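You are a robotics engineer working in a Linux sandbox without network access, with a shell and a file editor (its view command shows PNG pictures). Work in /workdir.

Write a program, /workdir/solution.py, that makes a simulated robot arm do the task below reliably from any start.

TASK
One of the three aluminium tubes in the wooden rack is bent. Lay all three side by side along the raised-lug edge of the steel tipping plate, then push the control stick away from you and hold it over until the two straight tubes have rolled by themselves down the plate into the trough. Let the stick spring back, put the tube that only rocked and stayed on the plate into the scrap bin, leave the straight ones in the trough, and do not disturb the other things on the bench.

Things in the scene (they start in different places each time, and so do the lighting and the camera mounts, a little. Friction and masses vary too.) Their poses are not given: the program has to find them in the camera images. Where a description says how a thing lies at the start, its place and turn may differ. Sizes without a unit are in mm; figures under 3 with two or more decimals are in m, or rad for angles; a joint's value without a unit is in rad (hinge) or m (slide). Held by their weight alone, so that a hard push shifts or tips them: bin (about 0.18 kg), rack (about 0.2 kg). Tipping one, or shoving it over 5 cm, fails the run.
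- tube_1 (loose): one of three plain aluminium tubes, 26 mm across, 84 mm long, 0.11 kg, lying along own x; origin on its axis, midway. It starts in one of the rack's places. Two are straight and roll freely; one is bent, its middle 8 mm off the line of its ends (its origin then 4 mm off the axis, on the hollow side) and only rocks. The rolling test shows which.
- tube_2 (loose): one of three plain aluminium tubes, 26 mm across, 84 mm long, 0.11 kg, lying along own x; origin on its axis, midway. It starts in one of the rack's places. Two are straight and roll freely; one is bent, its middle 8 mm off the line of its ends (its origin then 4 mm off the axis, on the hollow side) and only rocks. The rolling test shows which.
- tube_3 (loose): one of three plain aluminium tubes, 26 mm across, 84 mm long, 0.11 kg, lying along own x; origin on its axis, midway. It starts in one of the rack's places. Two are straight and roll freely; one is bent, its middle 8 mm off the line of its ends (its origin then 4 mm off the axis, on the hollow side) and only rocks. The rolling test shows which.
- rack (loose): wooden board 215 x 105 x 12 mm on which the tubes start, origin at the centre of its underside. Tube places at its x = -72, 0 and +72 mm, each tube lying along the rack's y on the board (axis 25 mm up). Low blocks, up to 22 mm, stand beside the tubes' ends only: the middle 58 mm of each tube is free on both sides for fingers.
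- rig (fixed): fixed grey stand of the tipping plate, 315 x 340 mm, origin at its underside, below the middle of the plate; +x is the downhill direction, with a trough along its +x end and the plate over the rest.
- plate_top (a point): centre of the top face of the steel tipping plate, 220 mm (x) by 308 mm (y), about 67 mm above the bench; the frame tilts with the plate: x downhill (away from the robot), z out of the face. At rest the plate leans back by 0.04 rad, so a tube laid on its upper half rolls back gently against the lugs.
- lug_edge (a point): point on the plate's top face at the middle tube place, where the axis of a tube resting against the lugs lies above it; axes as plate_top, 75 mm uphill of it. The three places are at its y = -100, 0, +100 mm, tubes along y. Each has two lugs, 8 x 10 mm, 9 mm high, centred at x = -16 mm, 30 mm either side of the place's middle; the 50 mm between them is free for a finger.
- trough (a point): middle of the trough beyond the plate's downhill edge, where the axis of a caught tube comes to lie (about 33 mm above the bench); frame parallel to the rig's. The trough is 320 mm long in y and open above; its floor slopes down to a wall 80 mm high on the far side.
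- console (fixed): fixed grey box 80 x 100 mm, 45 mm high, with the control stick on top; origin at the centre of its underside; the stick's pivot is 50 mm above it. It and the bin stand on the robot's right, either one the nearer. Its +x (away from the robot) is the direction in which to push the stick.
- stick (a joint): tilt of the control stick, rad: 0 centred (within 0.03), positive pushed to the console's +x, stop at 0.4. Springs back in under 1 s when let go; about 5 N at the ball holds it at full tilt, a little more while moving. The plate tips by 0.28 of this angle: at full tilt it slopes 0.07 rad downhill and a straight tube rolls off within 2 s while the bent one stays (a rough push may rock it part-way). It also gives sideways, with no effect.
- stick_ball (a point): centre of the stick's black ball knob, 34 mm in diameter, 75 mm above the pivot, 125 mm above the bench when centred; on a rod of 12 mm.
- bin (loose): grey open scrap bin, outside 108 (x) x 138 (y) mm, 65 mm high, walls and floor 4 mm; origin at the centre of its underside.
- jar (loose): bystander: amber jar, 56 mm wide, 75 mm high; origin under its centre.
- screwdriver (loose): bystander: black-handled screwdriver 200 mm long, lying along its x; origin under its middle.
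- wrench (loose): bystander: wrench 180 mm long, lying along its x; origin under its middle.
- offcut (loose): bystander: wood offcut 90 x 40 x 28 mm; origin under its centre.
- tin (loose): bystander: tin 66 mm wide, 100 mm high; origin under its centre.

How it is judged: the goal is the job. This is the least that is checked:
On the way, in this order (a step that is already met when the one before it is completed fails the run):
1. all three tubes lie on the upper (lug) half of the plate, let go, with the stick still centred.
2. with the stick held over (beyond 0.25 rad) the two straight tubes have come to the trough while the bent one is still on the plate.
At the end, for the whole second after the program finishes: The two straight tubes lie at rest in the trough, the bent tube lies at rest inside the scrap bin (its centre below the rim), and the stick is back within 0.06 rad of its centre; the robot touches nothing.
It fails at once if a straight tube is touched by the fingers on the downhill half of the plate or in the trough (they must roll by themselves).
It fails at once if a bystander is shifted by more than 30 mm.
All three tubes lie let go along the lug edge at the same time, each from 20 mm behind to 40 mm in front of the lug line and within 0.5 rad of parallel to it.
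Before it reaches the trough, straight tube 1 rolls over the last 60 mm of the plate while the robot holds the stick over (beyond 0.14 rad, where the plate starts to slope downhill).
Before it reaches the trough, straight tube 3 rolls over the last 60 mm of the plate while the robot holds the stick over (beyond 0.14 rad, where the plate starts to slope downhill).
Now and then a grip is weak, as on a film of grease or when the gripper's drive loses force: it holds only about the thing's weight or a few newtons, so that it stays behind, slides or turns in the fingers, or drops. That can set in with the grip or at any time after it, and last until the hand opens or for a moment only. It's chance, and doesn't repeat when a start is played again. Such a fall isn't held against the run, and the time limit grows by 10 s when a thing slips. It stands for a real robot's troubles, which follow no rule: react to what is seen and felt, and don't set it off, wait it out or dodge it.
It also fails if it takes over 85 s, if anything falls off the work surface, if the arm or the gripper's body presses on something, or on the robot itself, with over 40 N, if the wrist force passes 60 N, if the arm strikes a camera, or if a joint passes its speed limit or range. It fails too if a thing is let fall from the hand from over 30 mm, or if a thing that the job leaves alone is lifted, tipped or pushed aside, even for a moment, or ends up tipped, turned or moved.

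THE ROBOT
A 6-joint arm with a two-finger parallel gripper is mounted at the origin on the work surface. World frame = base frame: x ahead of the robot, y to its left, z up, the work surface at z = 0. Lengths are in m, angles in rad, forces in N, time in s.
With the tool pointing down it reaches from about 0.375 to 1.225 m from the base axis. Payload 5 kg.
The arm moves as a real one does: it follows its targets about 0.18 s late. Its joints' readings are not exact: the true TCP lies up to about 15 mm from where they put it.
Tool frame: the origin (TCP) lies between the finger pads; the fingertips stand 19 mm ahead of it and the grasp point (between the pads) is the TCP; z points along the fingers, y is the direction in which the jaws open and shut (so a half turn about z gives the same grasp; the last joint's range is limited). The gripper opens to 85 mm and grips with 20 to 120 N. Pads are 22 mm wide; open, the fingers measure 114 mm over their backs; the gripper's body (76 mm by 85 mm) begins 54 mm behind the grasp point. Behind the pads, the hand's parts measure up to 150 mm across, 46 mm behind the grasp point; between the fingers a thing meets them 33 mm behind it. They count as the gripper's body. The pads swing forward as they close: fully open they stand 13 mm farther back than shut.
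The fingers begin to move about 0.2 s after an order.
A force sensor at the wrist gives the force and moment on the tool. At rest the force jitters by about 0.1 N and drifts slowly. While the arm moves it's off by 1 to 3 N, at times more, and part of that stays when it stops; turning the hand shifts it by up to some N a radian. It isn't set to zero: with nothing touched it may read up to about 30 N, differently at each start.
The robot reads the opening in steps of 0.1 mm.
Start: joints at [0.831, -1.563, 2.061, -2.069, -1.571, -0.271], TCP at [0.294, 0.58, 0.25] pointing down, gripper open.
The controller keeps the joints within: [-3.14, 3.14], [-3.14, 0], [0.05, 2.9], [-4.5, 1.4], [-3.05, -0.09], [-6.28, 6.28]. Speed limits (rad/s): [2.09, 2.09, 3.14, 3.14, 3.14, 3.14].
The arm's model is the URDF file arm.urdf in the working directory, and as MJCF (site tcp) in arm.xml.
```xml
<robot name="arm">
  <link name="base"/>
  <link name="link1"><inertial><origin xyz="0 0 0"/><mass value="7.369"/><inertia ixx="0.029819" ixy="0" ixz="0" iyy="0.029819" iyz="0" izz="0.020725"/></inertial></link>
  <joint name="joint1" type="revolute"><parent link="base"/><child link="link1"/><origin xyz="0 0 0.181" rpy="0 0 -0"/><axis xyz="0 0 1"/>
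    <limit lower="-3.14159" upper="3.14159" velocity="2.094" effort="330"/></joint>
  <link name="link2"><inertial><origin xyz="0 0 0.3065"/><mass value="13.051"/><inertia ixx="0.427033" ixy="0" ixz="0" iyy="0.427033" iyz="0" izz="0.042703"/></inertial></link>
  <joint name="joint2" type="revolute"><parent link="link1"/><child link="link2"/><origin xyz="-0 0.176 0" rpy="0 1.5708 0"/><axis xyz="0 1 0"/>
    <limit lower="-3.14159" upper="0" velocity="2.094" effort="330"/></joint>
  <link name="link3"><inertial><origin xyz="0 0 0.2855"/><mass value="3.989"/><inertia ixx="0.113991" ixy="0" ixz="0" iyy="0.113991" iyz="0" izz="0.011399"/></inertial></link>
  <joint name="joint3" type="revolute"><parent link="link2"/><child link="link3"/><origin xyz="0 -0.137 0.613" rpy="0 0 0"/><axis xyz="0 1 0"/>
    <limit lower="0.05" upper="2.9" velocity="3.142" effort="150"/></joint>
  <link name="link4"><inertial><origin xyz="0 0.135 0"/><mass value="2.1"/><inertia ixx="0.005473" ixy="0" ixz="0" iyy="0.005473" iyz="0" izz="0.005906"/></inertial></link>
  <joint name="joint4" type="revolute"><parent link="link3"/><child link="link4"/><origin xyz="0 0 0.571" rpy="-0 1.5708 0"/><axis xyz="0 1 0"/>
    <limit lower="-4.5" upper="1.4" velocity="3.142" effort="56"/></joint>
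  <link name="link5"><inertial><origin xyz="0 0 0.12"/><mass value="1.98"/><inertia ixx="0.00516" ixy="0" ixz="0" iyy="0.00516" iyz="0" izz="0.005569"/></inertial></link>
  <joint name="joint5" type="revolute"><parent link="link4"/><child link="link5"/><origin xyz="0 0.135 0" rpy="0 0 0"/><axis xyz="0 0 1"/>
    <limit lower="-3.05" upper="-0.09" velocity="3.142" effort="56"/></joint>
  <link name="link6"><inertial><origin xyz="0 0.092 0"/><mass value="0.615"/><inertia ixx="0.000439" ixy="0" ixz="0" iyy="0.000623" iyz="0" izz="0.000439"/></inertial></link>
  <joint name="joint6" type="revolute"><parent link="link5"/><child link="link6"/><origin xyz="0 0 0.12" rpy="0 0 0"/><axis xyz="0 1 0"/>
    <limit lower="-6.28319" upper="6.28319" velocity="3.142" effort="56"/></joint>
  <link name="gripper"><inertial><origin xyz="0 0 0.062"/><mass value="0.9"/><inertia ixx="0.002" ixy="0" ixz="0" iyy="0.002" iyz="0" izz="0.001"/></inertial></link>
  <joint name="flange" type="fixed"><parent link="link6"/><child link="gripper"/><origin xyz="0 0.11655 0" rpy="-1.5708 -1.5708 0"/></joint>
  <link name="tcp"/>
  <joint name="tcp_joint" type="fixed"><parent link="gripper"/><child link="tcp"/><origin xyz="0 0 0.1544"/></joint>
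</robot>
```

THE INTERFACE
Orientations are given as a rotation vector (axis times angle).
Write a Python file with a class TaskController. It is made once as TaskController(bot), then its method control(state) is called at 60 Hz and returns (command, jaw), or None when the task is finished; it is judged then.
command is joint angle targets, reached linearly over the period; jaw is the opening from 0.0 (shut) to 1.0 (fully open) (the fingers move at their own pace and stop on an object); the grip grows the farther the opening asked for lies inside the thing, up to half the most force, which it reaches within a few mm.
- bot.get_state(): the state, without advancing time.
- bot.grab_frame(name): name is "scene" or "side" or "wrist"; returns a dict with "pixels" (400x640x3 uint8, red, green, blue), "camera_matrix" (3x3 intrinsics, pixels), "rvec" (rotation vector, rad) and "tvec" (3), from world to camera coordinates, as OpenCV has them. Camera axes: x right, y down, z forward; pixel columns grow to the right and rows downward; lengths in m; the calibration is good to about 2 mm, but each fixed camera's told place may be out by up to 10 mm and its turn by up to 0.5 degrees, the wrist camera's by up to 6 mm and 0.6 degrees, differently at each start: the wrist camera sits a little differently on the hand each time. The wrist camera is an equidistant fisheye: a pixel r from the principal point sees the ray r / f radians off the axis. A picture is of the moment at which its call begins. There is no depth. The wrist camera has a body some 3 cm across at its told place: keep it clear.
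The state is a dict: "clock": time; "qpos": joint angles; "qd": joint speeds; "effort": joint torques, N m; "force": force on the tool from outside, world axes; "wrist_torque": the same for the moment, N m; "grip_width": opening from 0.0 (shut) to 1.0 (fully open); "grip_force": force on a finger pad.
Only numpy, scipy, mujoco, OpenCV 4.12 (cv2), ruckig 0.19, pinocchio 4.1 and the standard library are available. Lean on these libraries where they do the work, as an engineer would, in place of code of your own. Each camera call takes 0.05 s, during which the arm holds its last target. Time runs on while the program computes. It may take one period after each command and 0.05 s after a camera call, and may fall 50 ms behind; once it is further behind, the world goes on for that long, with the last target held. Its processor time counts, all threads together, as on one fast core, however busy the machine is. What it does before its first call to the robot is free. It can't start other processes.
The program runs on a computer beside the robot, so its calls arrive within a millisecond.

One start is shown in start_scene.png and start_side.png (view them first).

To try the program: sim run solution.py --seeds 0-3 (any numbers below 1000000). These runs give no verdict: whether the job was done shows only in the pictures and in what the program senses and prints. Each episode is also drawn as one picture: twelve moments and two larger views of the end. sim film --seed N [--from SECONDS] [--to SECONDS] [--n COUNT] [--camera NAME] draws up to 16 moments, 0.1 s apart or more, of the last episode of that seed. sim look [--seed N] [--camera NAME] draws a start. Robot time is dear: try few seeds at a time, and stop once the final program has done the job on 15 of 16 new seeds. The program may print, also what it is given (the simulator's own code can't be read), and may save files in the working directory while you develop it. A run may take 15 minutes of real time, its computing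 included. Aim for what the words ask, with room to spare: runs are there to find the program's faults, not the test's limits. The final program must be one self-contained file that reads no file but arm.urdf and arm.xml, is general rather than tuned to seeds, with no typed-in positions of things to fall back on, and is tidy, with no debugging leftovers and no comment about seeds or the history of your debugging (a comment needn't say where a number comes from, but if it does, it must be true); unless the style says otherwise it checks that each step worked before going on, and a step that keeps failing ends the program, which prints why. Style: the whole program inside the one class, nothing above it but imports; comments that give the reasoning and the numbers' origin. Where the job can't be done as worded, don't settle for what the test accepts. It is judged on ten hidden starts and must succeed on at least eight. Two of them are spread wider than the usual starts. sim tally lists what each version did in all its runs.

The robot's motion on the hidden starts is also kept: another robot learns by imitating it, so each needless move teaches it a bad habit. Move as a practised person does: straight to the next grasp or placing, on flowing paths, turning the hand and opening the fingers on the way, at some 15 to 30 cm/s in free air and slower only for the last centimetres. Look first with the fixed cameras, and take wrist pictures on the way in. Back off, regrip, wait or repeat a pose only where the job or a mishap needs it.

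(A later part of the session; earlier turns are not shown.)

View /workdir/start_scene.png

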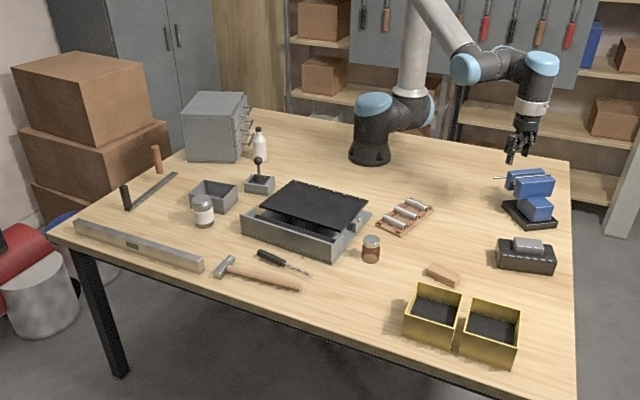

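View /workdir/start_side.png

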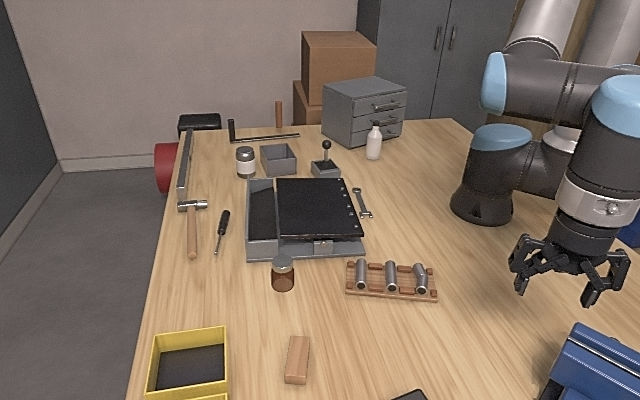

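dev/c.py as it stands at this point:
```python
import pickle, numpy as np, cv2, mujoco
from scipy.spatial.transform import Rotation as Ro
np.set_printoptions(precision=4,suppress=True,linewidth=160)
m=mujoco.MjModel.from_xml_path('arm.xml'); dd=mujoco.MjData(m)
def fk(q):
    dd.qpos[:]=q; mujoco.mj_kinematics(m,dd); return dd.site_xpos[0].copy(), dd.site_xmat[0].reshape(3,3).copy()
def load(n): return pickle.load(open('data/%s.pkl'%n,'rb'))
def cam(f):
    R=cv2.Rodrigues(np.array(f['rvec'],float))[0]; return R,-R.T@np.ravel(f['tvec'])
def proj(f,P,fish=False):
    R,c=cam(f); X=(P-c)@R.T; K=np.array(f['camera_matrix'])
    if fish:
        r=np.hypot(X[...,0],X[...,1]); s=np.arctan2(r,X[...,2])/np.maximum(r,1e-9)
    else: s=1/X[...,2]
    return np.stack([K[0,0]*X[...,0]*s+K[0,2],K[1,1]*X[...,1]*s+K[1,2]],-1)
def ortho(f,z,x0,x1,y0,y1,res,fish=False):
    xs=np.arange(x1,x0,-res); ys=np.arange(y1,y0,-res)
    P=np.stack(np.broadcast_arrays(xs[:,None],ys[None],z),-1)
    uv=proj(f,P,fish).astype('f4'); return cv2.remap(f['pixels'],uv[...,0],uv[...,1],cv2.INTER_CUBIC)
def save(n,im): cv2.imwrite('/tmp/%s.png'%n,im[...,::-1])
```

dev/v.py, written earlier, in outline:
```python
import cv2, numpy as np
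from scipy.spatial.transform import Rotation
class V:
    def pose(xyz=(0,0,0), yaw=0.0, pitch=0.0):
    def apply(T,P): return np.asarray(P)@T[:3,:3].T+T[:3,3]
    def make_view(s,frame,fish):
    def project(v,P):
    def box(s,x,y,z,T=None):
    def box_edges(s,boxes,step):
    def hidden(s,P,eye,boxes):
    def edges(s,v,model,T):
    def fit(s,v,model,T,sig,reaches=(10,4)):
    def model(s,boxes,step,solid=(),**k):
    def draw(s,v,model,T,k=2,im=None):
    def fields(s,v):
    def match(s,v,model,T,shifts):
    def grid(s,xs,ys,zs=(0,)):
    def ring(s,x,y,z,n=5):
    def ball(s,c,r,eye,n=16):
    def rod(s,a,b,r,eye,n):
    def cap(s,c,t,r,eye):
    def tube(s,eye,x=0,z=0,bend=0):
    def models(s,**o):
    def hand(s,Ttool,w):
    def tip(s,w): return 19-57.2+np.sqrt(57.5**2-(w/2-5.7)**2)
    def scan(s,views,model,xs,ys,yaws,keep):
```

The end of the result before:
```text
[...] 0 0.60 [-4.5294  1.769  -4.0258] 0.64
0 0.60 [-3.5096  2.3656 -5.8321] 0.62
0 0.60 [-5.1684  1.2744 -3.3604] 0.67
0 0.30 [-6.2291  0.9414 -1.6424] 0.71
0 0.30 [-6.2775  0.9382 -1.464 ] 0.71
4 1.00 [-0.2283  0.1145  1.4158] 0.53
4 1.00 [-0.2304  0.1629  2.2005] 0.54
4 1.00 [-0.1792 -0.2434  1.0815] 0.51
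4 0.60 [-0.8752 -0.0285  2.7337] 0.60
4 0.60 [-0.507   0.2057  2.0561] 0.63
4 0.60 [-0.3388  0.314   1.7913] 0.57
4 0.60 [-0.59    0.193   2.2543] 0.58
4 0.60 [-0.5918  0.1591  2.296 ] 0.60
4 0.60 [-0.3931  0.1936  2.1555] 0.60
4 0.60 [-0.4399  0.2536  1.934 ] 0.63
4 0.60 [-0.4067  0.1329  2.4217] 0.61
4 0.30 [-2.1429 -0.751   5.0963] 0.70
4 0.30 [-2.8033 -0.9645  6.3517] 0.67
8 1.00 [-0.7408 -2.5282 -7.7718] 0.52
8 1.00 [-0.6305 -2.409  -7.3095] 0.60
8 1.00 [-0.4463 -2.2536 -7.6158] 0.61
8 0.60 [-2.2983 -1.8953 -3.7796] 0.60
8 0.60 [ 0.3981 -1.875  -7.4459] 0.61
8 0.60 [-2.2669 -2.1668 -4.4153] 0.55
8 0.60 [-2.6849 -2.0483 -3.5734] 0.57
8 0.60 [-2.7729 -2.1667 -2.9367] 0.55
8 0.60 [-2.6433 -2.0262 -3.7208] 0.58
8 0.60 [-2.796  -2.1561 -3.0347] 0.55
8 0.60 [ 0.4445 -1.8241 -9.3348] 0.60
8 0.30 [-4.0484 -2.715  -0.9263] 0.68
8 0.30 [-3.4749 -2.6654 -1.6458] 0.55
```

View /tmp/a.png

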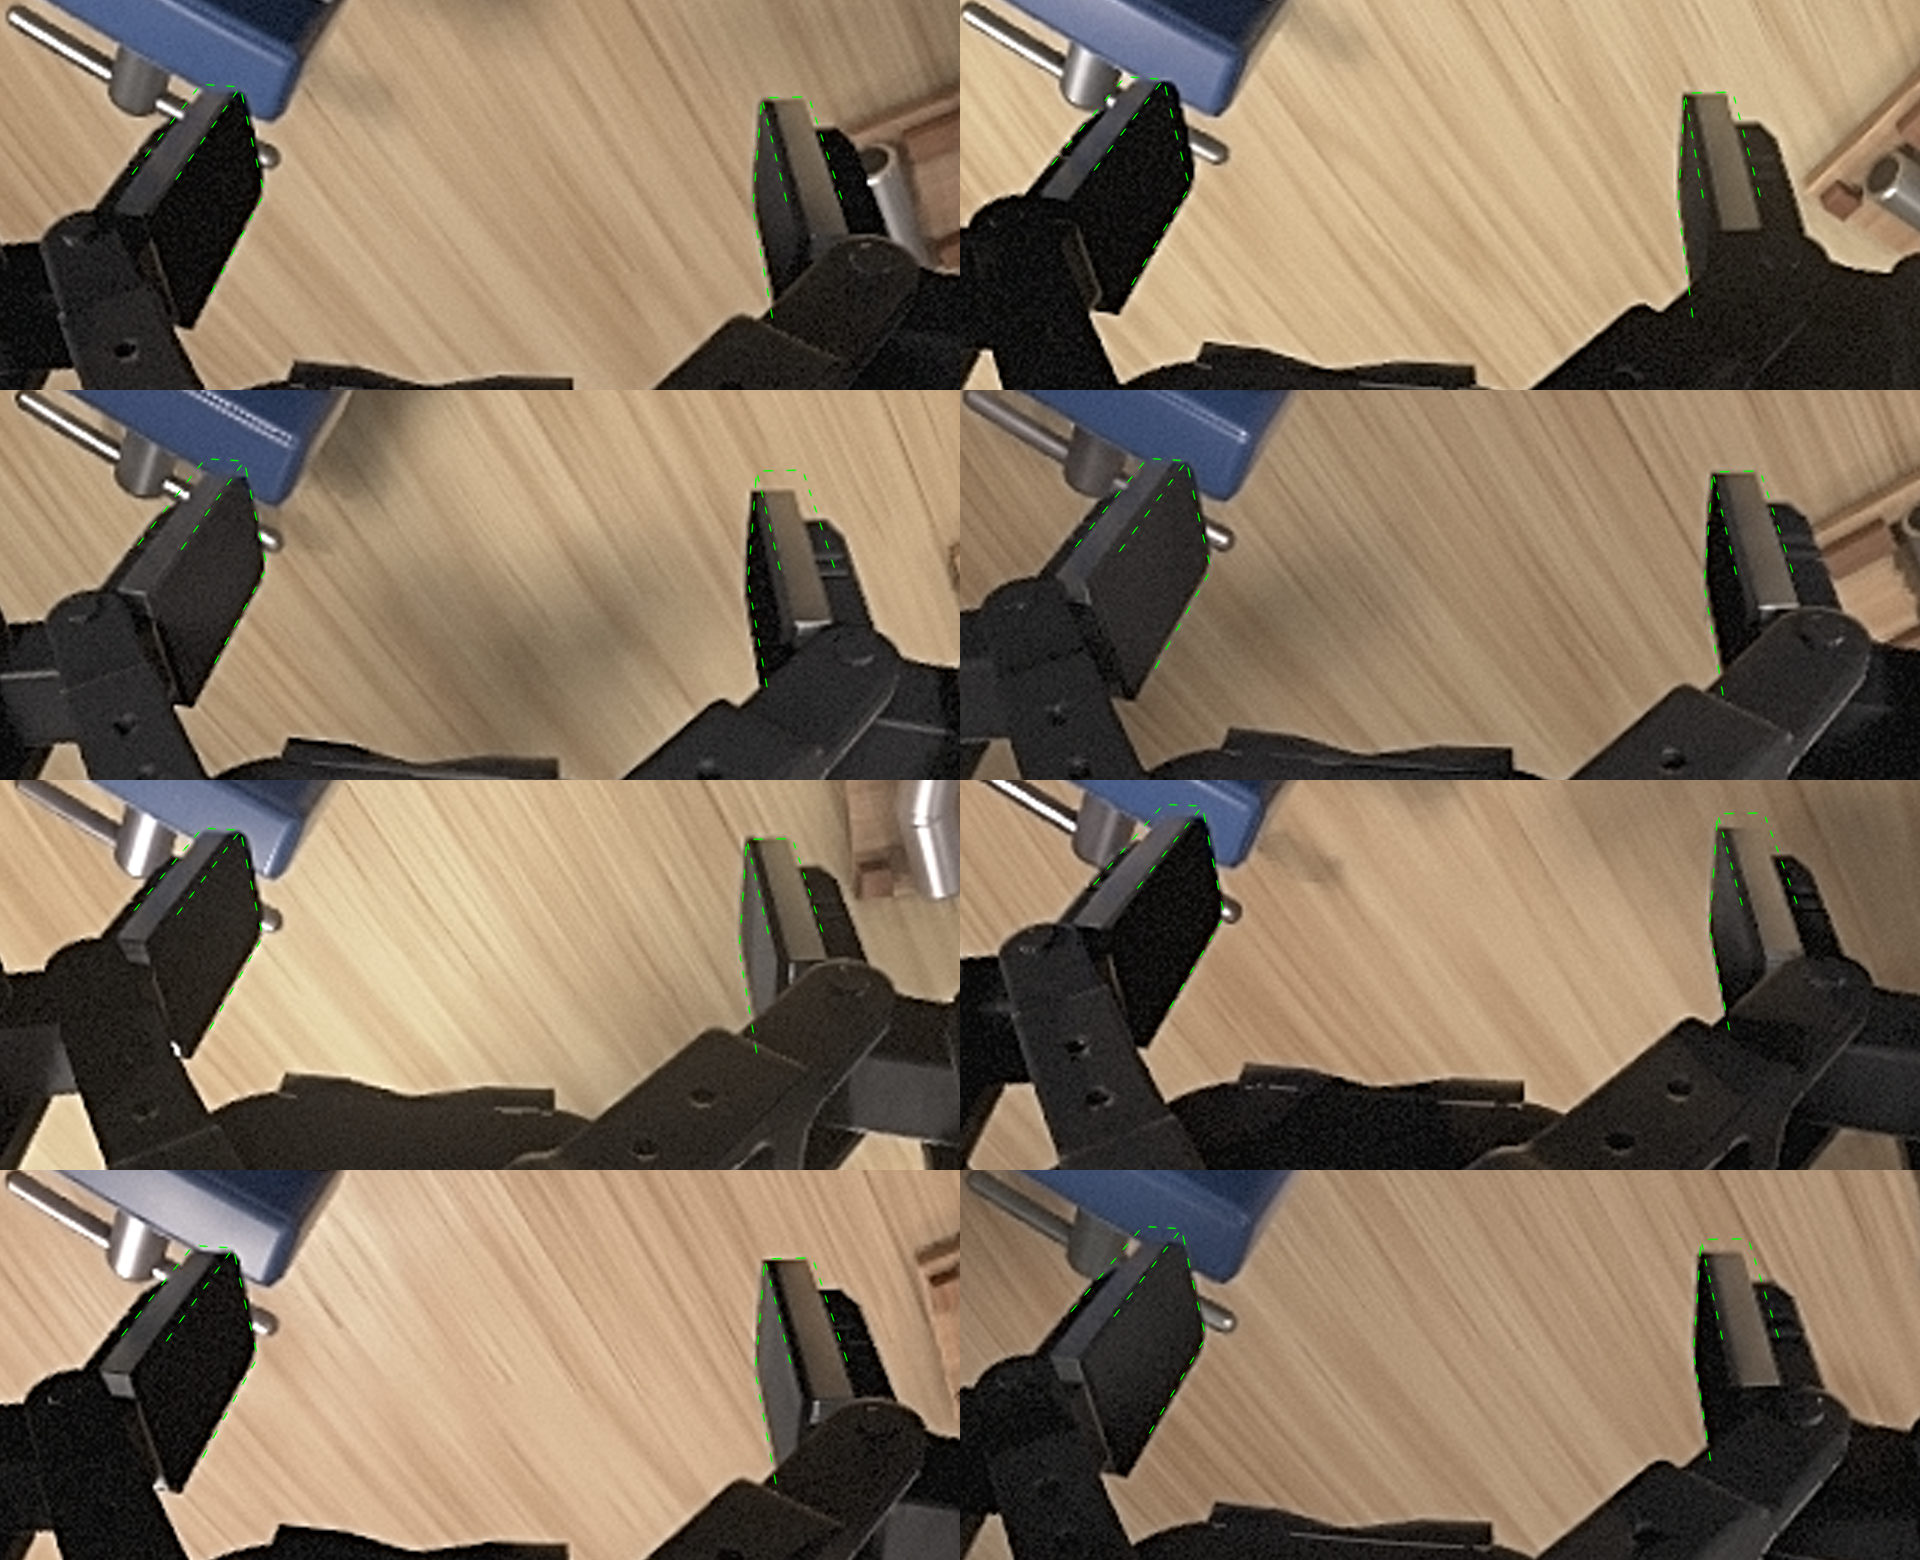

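```bash
cd /workdir; cat > dev/f.py <<'E'
from c import *
from v import V
cv2.setNumThreads(0)
s=V(); M=s.models()
def tool(st):
    p,R=fk(st['qpos']); T=np.eye(4); T[:3,:3]=R; T[:3,3]=p; return T
def pads(w,p):
    t=s.tip(w); h=w/2+p['dw']; hw=p['hw']; o=h+p['th']; L=[]
    for k in(-1,1):
        L+=[((hw,k*h,t),(-hw,k*h,t),4),((-hw,k*h,t),(-hw,k*h,t-24),4),((hw,k*h,t),(hw,k*o,t),2),((hw,k*o,t),(hw,k*o,t-24),4),((hw,k*(h+p['si']),t-2),(hw,k*(h+p['si']),t-26),3)]
    E=[]
    for a,b,n in L:
        P=np.linspace(a,b,n+1)/1000; E.append(np.stack([P[:-1],P[1:]],1))
    return dict(edges=np.concatenate(E),solid=[],grey=np.array([[0,k*h,t-z] for k in(-1,1) for z in(3,10,20)])/1000)
def mk(st,f):
    v=s.make_view(f,True); v['T']=np.linalg.inv(tool(st))@v['T']; return v,st['grip_width']*85
def cal(v,w,p,U=None):
    m=pads(w,p)
    if U is None: U,sc=s.near(v,m,np.eye(4),.0075,zs=np.arange(-.0075,.0076,.0025),step=.0015)
    U,q,n=s.fit(v,m,U,[.005]*3+[1e-4]*3,(4,3)); return U,q
if __name__=='__main__':
    S=[mk(d['state'],d['wrist']) for d in (load('start_s%d'%i) for i in range(16))]
    G=[[mk(*f[1:]) for f in load('sv_s%d'%sd)['fr']] for sd in(0,4,8)]
    A=S+sum(G,[]); p=dict(dw=0,hw=11,th=6.5,si=1)
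    for it in range(2):
        U=[cal(*a,p)[0] for a in A]
        for k in p:
            c=p[k]+np.arange(-3,4)*.2; r=[np.mean([cal(*a,dict(p,**{k:x}),u)[1] for a,u in zip(A,U)]) for x in c]; print(k,c,np.array(r)); p[k]=c[np.argmax(r)]
    print(p)
    X=np.array([cal(*a,p)[0][:3,3] for a in S])*1000; print(X.T,X.mean(0),X.std(0))
    for g in G: print(np.array([np.r_[a[1],cal(*a,p)[0][:3,3]*1000,cal(*a,p)[1]] for a in g]).T.round(2))
E
OMP_NUM_THREADS=1 python dev/f.py
```

```text
dw [-0.6 -0.4 -0.2  0.   0.2  0.4  0.6] [0.6725 0.6879 0.6967 0.7043 0.7142 0.7144 0.7177]
hw [10.4 10.6 10.8 11.  11.2 11.4 11.6] [0.6891 0.7047 0.7182 0.7177 0.7099 0.6893 0.6656]
th [5.9 6.1 6.3 6.5 6.7 6.9 7.1] [0.6769 0.6971 0.7108 0.7182 0.7115 0.7025 0.69  ]
si [0.4 0.6 0.8 1.  1.2 1.4 1.6] [0.6751 0.6757 0.6912 0.7182 0.7306 0.7321 0.7195]
dw [0.  0.2 0.4 0.6 0.8 1.  1.2] [0.7308 0.7339 0.7328 0.7309 0.7261 0.7194 0.7123]
hw [10.2 10.4 10.6 10.8 11.  11.2 11.4] [0.7137 0.7283 0.7368 0.7339 0.7221 0.6986 0.6707]
th [5.9 6.1 6.3 6.5 6.7 6.9 7.1] [0.6742 0.7015 0.7216 0.7368 0.7408 0.7406 0.7287]
si [0.8 1.  1.2 1.4 1.6 1.8 2. ] [0.6878 0.7065 0.7269 0.7408 0.7425 0.732  0.7111]
{'dw': np.float64(0.20000000000000007), 'hw': np.float64(10.600000000000001), 'th': np.float64(6.7), 'si': np.float64(1.5999999999999999)}
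[[-3.8505 -3.0554 -4.9933 -0.0336  0.0733  3.5978 -0.5262 -0.835  -1.5273 -0.7488 -4.2944 -5.222   1.7673 -0.8454 -3.0584  0.7297]
 [ 2.1142 -3.9703  0.8424  0.3152  0.1713  1.4486  1.908  -1.5278 -2.2307  2.4896 -3.6184  1.5173 -0.3925  3.0288  1.3938 -5.4004]
 [-4.4544 -3.419  -1.2882 -4.8859  2.6318  1.093  -6.4929 -3.6165 -5.3269 -3.4157  0.243  -1.9956 -6.4072 -4.3754 -3.5583 -5.8606]] [-1.4264 -0.1194 -3.1955] [2.4082 2.4485 2.602 ]
[[84.95 84.95 84.95 51.33 51.05 51.05 51.05 51.05 51.05 51.05 51.05 25.46 25.46]
 [-3.86 -3.85 -3.82 -3.89 -3.99 -4.19 -4.07 -4.03 -4.12 -3.74 -4.33 -4.15 -4.65]
 [ 2.13  2.12  2.04  2.01  1.91  1.83  1.83  1.82  1.79  2.01  1.81  1.76  1.53]
 [-4.45 -4.43 -4.29 -4.7  -4.19 -4.19 -3.64 -3.66 -3.72 -4.37 -4.16 -4.34 -3.39]
 [ 0.76  0.71  0.73  0.67  0.76  0.76  0.77  0.69  0.63  0.56  0.59  0.64  0.71]]
[[84.95 84.95 84.95 51.33 51.05 51.05 51.05 51.05 51.05 51.05 51.05 25.46 25.46]
 [ 0.06  0.02  0.15 -0.34 -0.29 -0.17 -0.28 -0.28 -0.22 -0.4  -0.17 -4.55 -4.04]
 [ 0.17  0.15  0.16 -0.07  0.02  0.09  0.08  0.08  0.06  0.03  0.03 -2.14 -1.78]
 [ 2.64  2.93  3.14  2.89  2.79  2.76  2.87  2.84  2.97  2.82  3.1  10.96  9.89]
 [ 0.8   0.8   0.78  0.8   0.78  0.77  0.74  0.75  0.76  0.74  0.77  0.65  0.66]]
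[[84.95 84.95 84.95 51.33 51.05 51.05 51.05 51.05 51.05 51.05 51.05 25.46 25.46]
 [-1.52 -1.65 -1.54 -1.79 -1.68 -1.97 -2.08 -2.03 -2.08 -2.05 -2.11 -2.33 -2.08]
 [-2.24 -2.3  -2.26 -2.13 -2.2  -2.19 -2.2  -2.21 -2.25 -2.23 -2.25 -2.25 -2.23]
 [-5.32 -4.7  -5.08 -3.32 -1.8  -2.96 -3.56 -2.99 -3.68 -3.13 -2.88 -3.03 -3.24]
 [ 0.78  0.83  0.74  0.8   0.83  0.75  0.8   0.77  0.77  0.78  0.78  0.69  0.63]]
```

```bash
cd /workdir; cat > dev/g.py <<'E'
from f import *
import sys
P=dict(dw=.2,hw=10.7,th=6.7,si=1.5)
CO=pickle.load(open('data/coarse.pkl','rb'))
use=dict(rackt=range(1,6),rig=range(6,12),console=range(9,13),bin=range(9,13))
items={k:[] for k in use}; SIG=[.01,.01,.01,.008,.008,.1]
for sd in(0,4,8):
    fr=load('sv_s%d'%sd)['fr']; U=cal(*mk(*fr[0][1:]),P)[0]
    for n,ks in use.items():
        for k in ks:
            t,st,f=fr[k]; v=s.make_view(f,True); T=tool(st); v['T']=T@np.linalg.inv(U)@np.linalg.inv(T)@v['T']; v['screens']=s.hand(T,st['grip_width']*85)
            X,sc=s.near(v,M[n],CO[sd][n],.032,zs=(-.012,0,.012),yaws=(-.06,0,.06) if n!='rig' else (0,))
            X,q,m=s.fit(v,M[n],X,SIG,(8,4,3)); items[n].append([v,X,sd,k])
def show():
    for n in use:
        for v,X,sd,k in items[n]:
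            X[:3,:3]=Ro.from_euler('z',np.arctan2(X[1,0],X[0,0])).as_matrix()
            X,q,m=s.fit(v,M[n],X,SIG,(4,3)); print(n,sd,k,(X[:3,3]*1000).round(1),Ro.from_matrix(X[:3,:3]).as_rotvec().round(3),'%.2f'%q,m)
p=dict(s.p)
for it in range(2):
  for n,keys in (('rackt','by0 by1 bx0 bx1 bx2 bx3 kh'),('rig','th x0 bh w0 w1 wy s0 sy sh')):
    for k in keys.split():
        c=p[k]+np.arange(-4,5)*1.; r=[]
        for x in c:
            m=s.models(**dict(p,**{k:x}))[n]; r.append(np.mean([(lambda a:a[1]*(a[2]**.3))(s.fit(v,m,X,SIG,(3,))) for v,X,_,_ in items[n]]))
        p[k]=c[np.argmax(r)]
        if it: print(k,p[k],np.round(r,2))
    M=s.models(**p)
    for a in items[n]: a[1]=s.fit(a[0],M[n],a[1],SIG,(5,3))[0]
show()
ims=[s.draw(a[0],M[n],a[1],2)[:700,100:1060] for n,a in(('rackt',items['rackt'][4]),('rackt',items['rackt'][8]),('rig',items['rig'][1]),('rig',items['rig'][7]),('console',items['console'][3]),('bin',items['bin'][5]))]
save('a',np.vstack([np.hstack(ims[i*2:i*2+2]) for i in range(3)]))
E
OMP_NUM_THREADS=1 python dev/g.py
```

View /tmp/a.png

```text
by0 29.0 [2.22 2.25 2.26 2.28 2.35 2.31 2.29 2.2  2.13]
by1 46.0 [2.08 2.08 2.11 2.21 2.35 2.27 2.18 2.15 2.14]
bx0 19.0 [2.22 2.23 2.24 2.28 2.35 2.32 2.26 2.22 2.2 ]
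bx1 53.0 [2.24 2.25 2.29 2.34 2.35 2.29 2.26 2.27 2.27]
bx2 91.0 [2.28 2.26 2.26 2.3  2.35 2.33 2.27 2.24 2.24]
bx3 104.0 [2.25 2.26 2.27 2.31 2.35 2.33 2.29 2.25 2.25]
kh 23.0 [2.2  2.26 2.31 2.34 2.35 2.32 2.26 2.19 2.12]
th 12.0 [2.91 2.92 2.93 2.93 2.93 2.93 2.93 2.92 2.92]
x0 -116.0 [2.93 2.93 2.93 2.93 2.93 2.93 2.93 2.93 2.93]
bh 7.0 [2.93 2.93 2.93 2.93 2.93 2.93 2.93 2.92 2.92]
w0 192.0 [2.55 2.65 2.81 2.93 2.93 2.82 2.65 2.58 2.6 ]
w1 199.0 [2.6  2.6  2.71 2.86 2.93 2.91 2.81 2.67 2.63]
wy 167.0 [2.88 2.89 2.9  2.92 2.93 2.92 2.89 2.87 2.87]
s0 119.0 [2.91 2.92 2.92 2.93 2.93 2.95 2.95 2.96 2.96]
sy 167.0 [2.83 2.85 2.91 2.96 2.96 2.9  2.87 2.85 2.84]
sh 66.0 [2.85 2.87 2.9  2.94 2.96 2.98 2.98 2.97 2.95]
rackt 0 1 [408.1 326.    1.5] [-0.007 -0.007 -0.067] 0.55 225
rackt 0 2 [408.7 323.3   2.7] [-0.    -0.001 -0.069] 0.51 258
rackt 0 3 [408.6 323.5   2.1] [ 0.005 -0.    -0.069] 0.54 257
rackt 0 4 [409.1 323.6   2.2] [-0.004 -0.003 -0.067] 0.52 216
rackt 0 5 [408.6 322.4   1.2] [-0.004  0.002 -0.066] 0.47 222
rackt 4 1 [459.3 401.9   3.7] [ 0.007 -0.008 -0.296] 0.39 258
rackt 4 2 [458.7 398.1   3.8] [ 0.    -0.007 -0.304] 0.39 238
rackt 4 3 [459.3 400.4   2.6] [-0.006  0.001 -0.285] 0.39 234
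rackt 4 4 [458.5 398.3   3.4] [-0.003 -0.011 -0.3  ] 0.40 227
rackt 4 5 [457.8 397.3   1.5] [ 0.005 -0.005 -0.292] 0.47 146
rackt 8 1 [431.5 253.3 -23.2] [ 0.002  0.001 -0.413] 0.42 139
rackt 8 2 [434.7 266.8   1.4] [-0.004 -0.007 -0.41 ] 0.49 244
rackt 8 3 [434.2 266.8   1.2] [-0.01  -0.01  -0.409] 0.52 210
rackt 8 4 [433.9 266.7   0.9] [-0.013 -0.013 -0.41 ] 0.52 160
rackt 8 5 [434.5 263.7   0.8] [-0.008 -0.013 -0.41 ] 0.44 242
rig 0 6 [502.  -31.1   4.1] [-0.013  0.003 -0.093] 0.56 171
rig 0 7 [501.5 -31.    2.6] [-0.004 -0.001 -0.092] 0.60 191
rig 0 8 [500.  -32.1   2.3] [-0.008  0.003 -0.094] 0.74 128
rig 0 9 [499.1 -33.3   1.8] [-0.011  0.005 -0.097] 0.72 136
rig 0 10 [497.7 -34.8   0.5] [-0.012  0.006 -0.098] 0.71 135
rig 0 11 [497.4 -34.9  -0.1] [-0.013  0.007 -0.098] 0.67 131
rig 4 6 [524.4  60.3  15.5] [-0.008 -0.012 -0.081] 0.42 152
rig 4 7 [531.7  61.    3.4] [-0.006 -0.004 -0.079] 0.74 145
rig 4 8 [530.1  59.2   2.3] [-0.01  -0.004 -0.081] 0.76 137
rig 4 9 [529.4  58.4   1.6] [-0.01  -0.004 -0.081] 0.79 117
rig 4 10 [527.8  57.2   1.1] [-0.002 -0.002 -0.08 ] 0.63 161
rig 4 11 [527.7  57.8   0.7] [-0.001 -0.003 -0.083] 0.58 154
rig 8 6 [514.9 -51.2   2.5] [-0.009 -0.012  0.053] 0.58 175
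rig 8 7 [514.9 -52.7   1.3] [-0.004 -0.015  0.054] 0.56 192
rig 8 8 [514.3 -52.9   0.8] [-0.01  -0.015  0.052] 0.72 152
rig 8 9 [514.6 -54.5   0.7] [-0.011 -0.012  0.05 ] 0.73 141
rig 8 10 [514.3 -54.7  -1.3] [-0.01  -0.011  0.05 ] 0.74 131
rig 8 11 [514.  -55.7  -2. ] [-0.011 -0.011  0.05 ] 0.71 130
console 0 9 [ 532.  -329.4    0. ] [ 0.    0.   -0.06] 0.00 5
console 0 10 [ 535.1 -325.5   -4.2] [ 0.006 -0.007  0.035] 0.62 53
console 0 11 [ 535.1 -323.    -1.9] [-0.003 -0.005  0.039] 0.57 44
console 0 12 [ 534.2 -324.3   -5.2] [-0.003 -0.008  0.04 ] 0.53 61
console 4 9 [ 566.  -252.5  -12. ] [0.   0.   0.06] 0.00 5
console 4 10 [ 560.2 -245.8   -5.1] [ 0.006 -0.003  0.007] 0.58 58
console 4 11 [ 559.5 -247.2   -7.6] [0.001 0.003 0.01 ] 0.59 66
console 4 12 [ 558.9 -244.3   -3.6] [-0.018  0.     0.001] 0.65 54
console 8 9 [ 362.  -450.1  -12. ] [ 0.    0.   -0.21] 0.00 0
console 8 10 [ 392.9 -438.3    5.8] [-0.001 -0.    -0.2  ] 0.50 12
console 8 11 [ 362.  -450.1  -12. ] [ 0.    0.   -0.21] 0.00 0
console 8 12 [ 410.7 -409.8    6.5] [ 0.001  0.    -0.216] 0.53 26
bin 0 9 [ 336.  -297.4    0. ] [0.   0.   0.06] 0.00 1
bin 0 10 [ 334.3 -297.1   -1.1] [-0.004  0.     0.049] 0.58 74
bin 0 11 [ 333.9 -299.8   -1.6] [0.002 0.002 0.057] 0.56 99
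bin 0 12 [ 331.9 -299.9   -4.2] [-0.01   0.002  0.063] 0.60 120
bin 4 9 [ 415.3 -257.1  -10.5] [ 0.001  0.006 -0.157] 0.46 27
bin 4 10 [ 421.9 -252.2    3.1] [-0.007 -0.01  -0.076] 0.50 99
bin 4 11 [ 421.6 -252.1    3.7] [-0.004 -0.012 -0.081] 0.46 103
bin 4 12 [ 420.4 -252.3    2.5] [-0.005 -0.007 -0.083] 0.58 119
bin 8 9 [ 512.  -390.1  -12. ] [ 0.    0.   -0.06] 0.00 0
bin 8 10 [ 552.4 -352.7    1.1] [ 0.003 -0.001  0.023] 0.56 57
bin 8 11 [ 552.5 -353.4    2. ] [-0.005 -0.003  0.026] 0.53 60
bin 8 12 [ 552.9 -352.9    2.2] [-0.005 -0.013  0.034] 0.51 94
```

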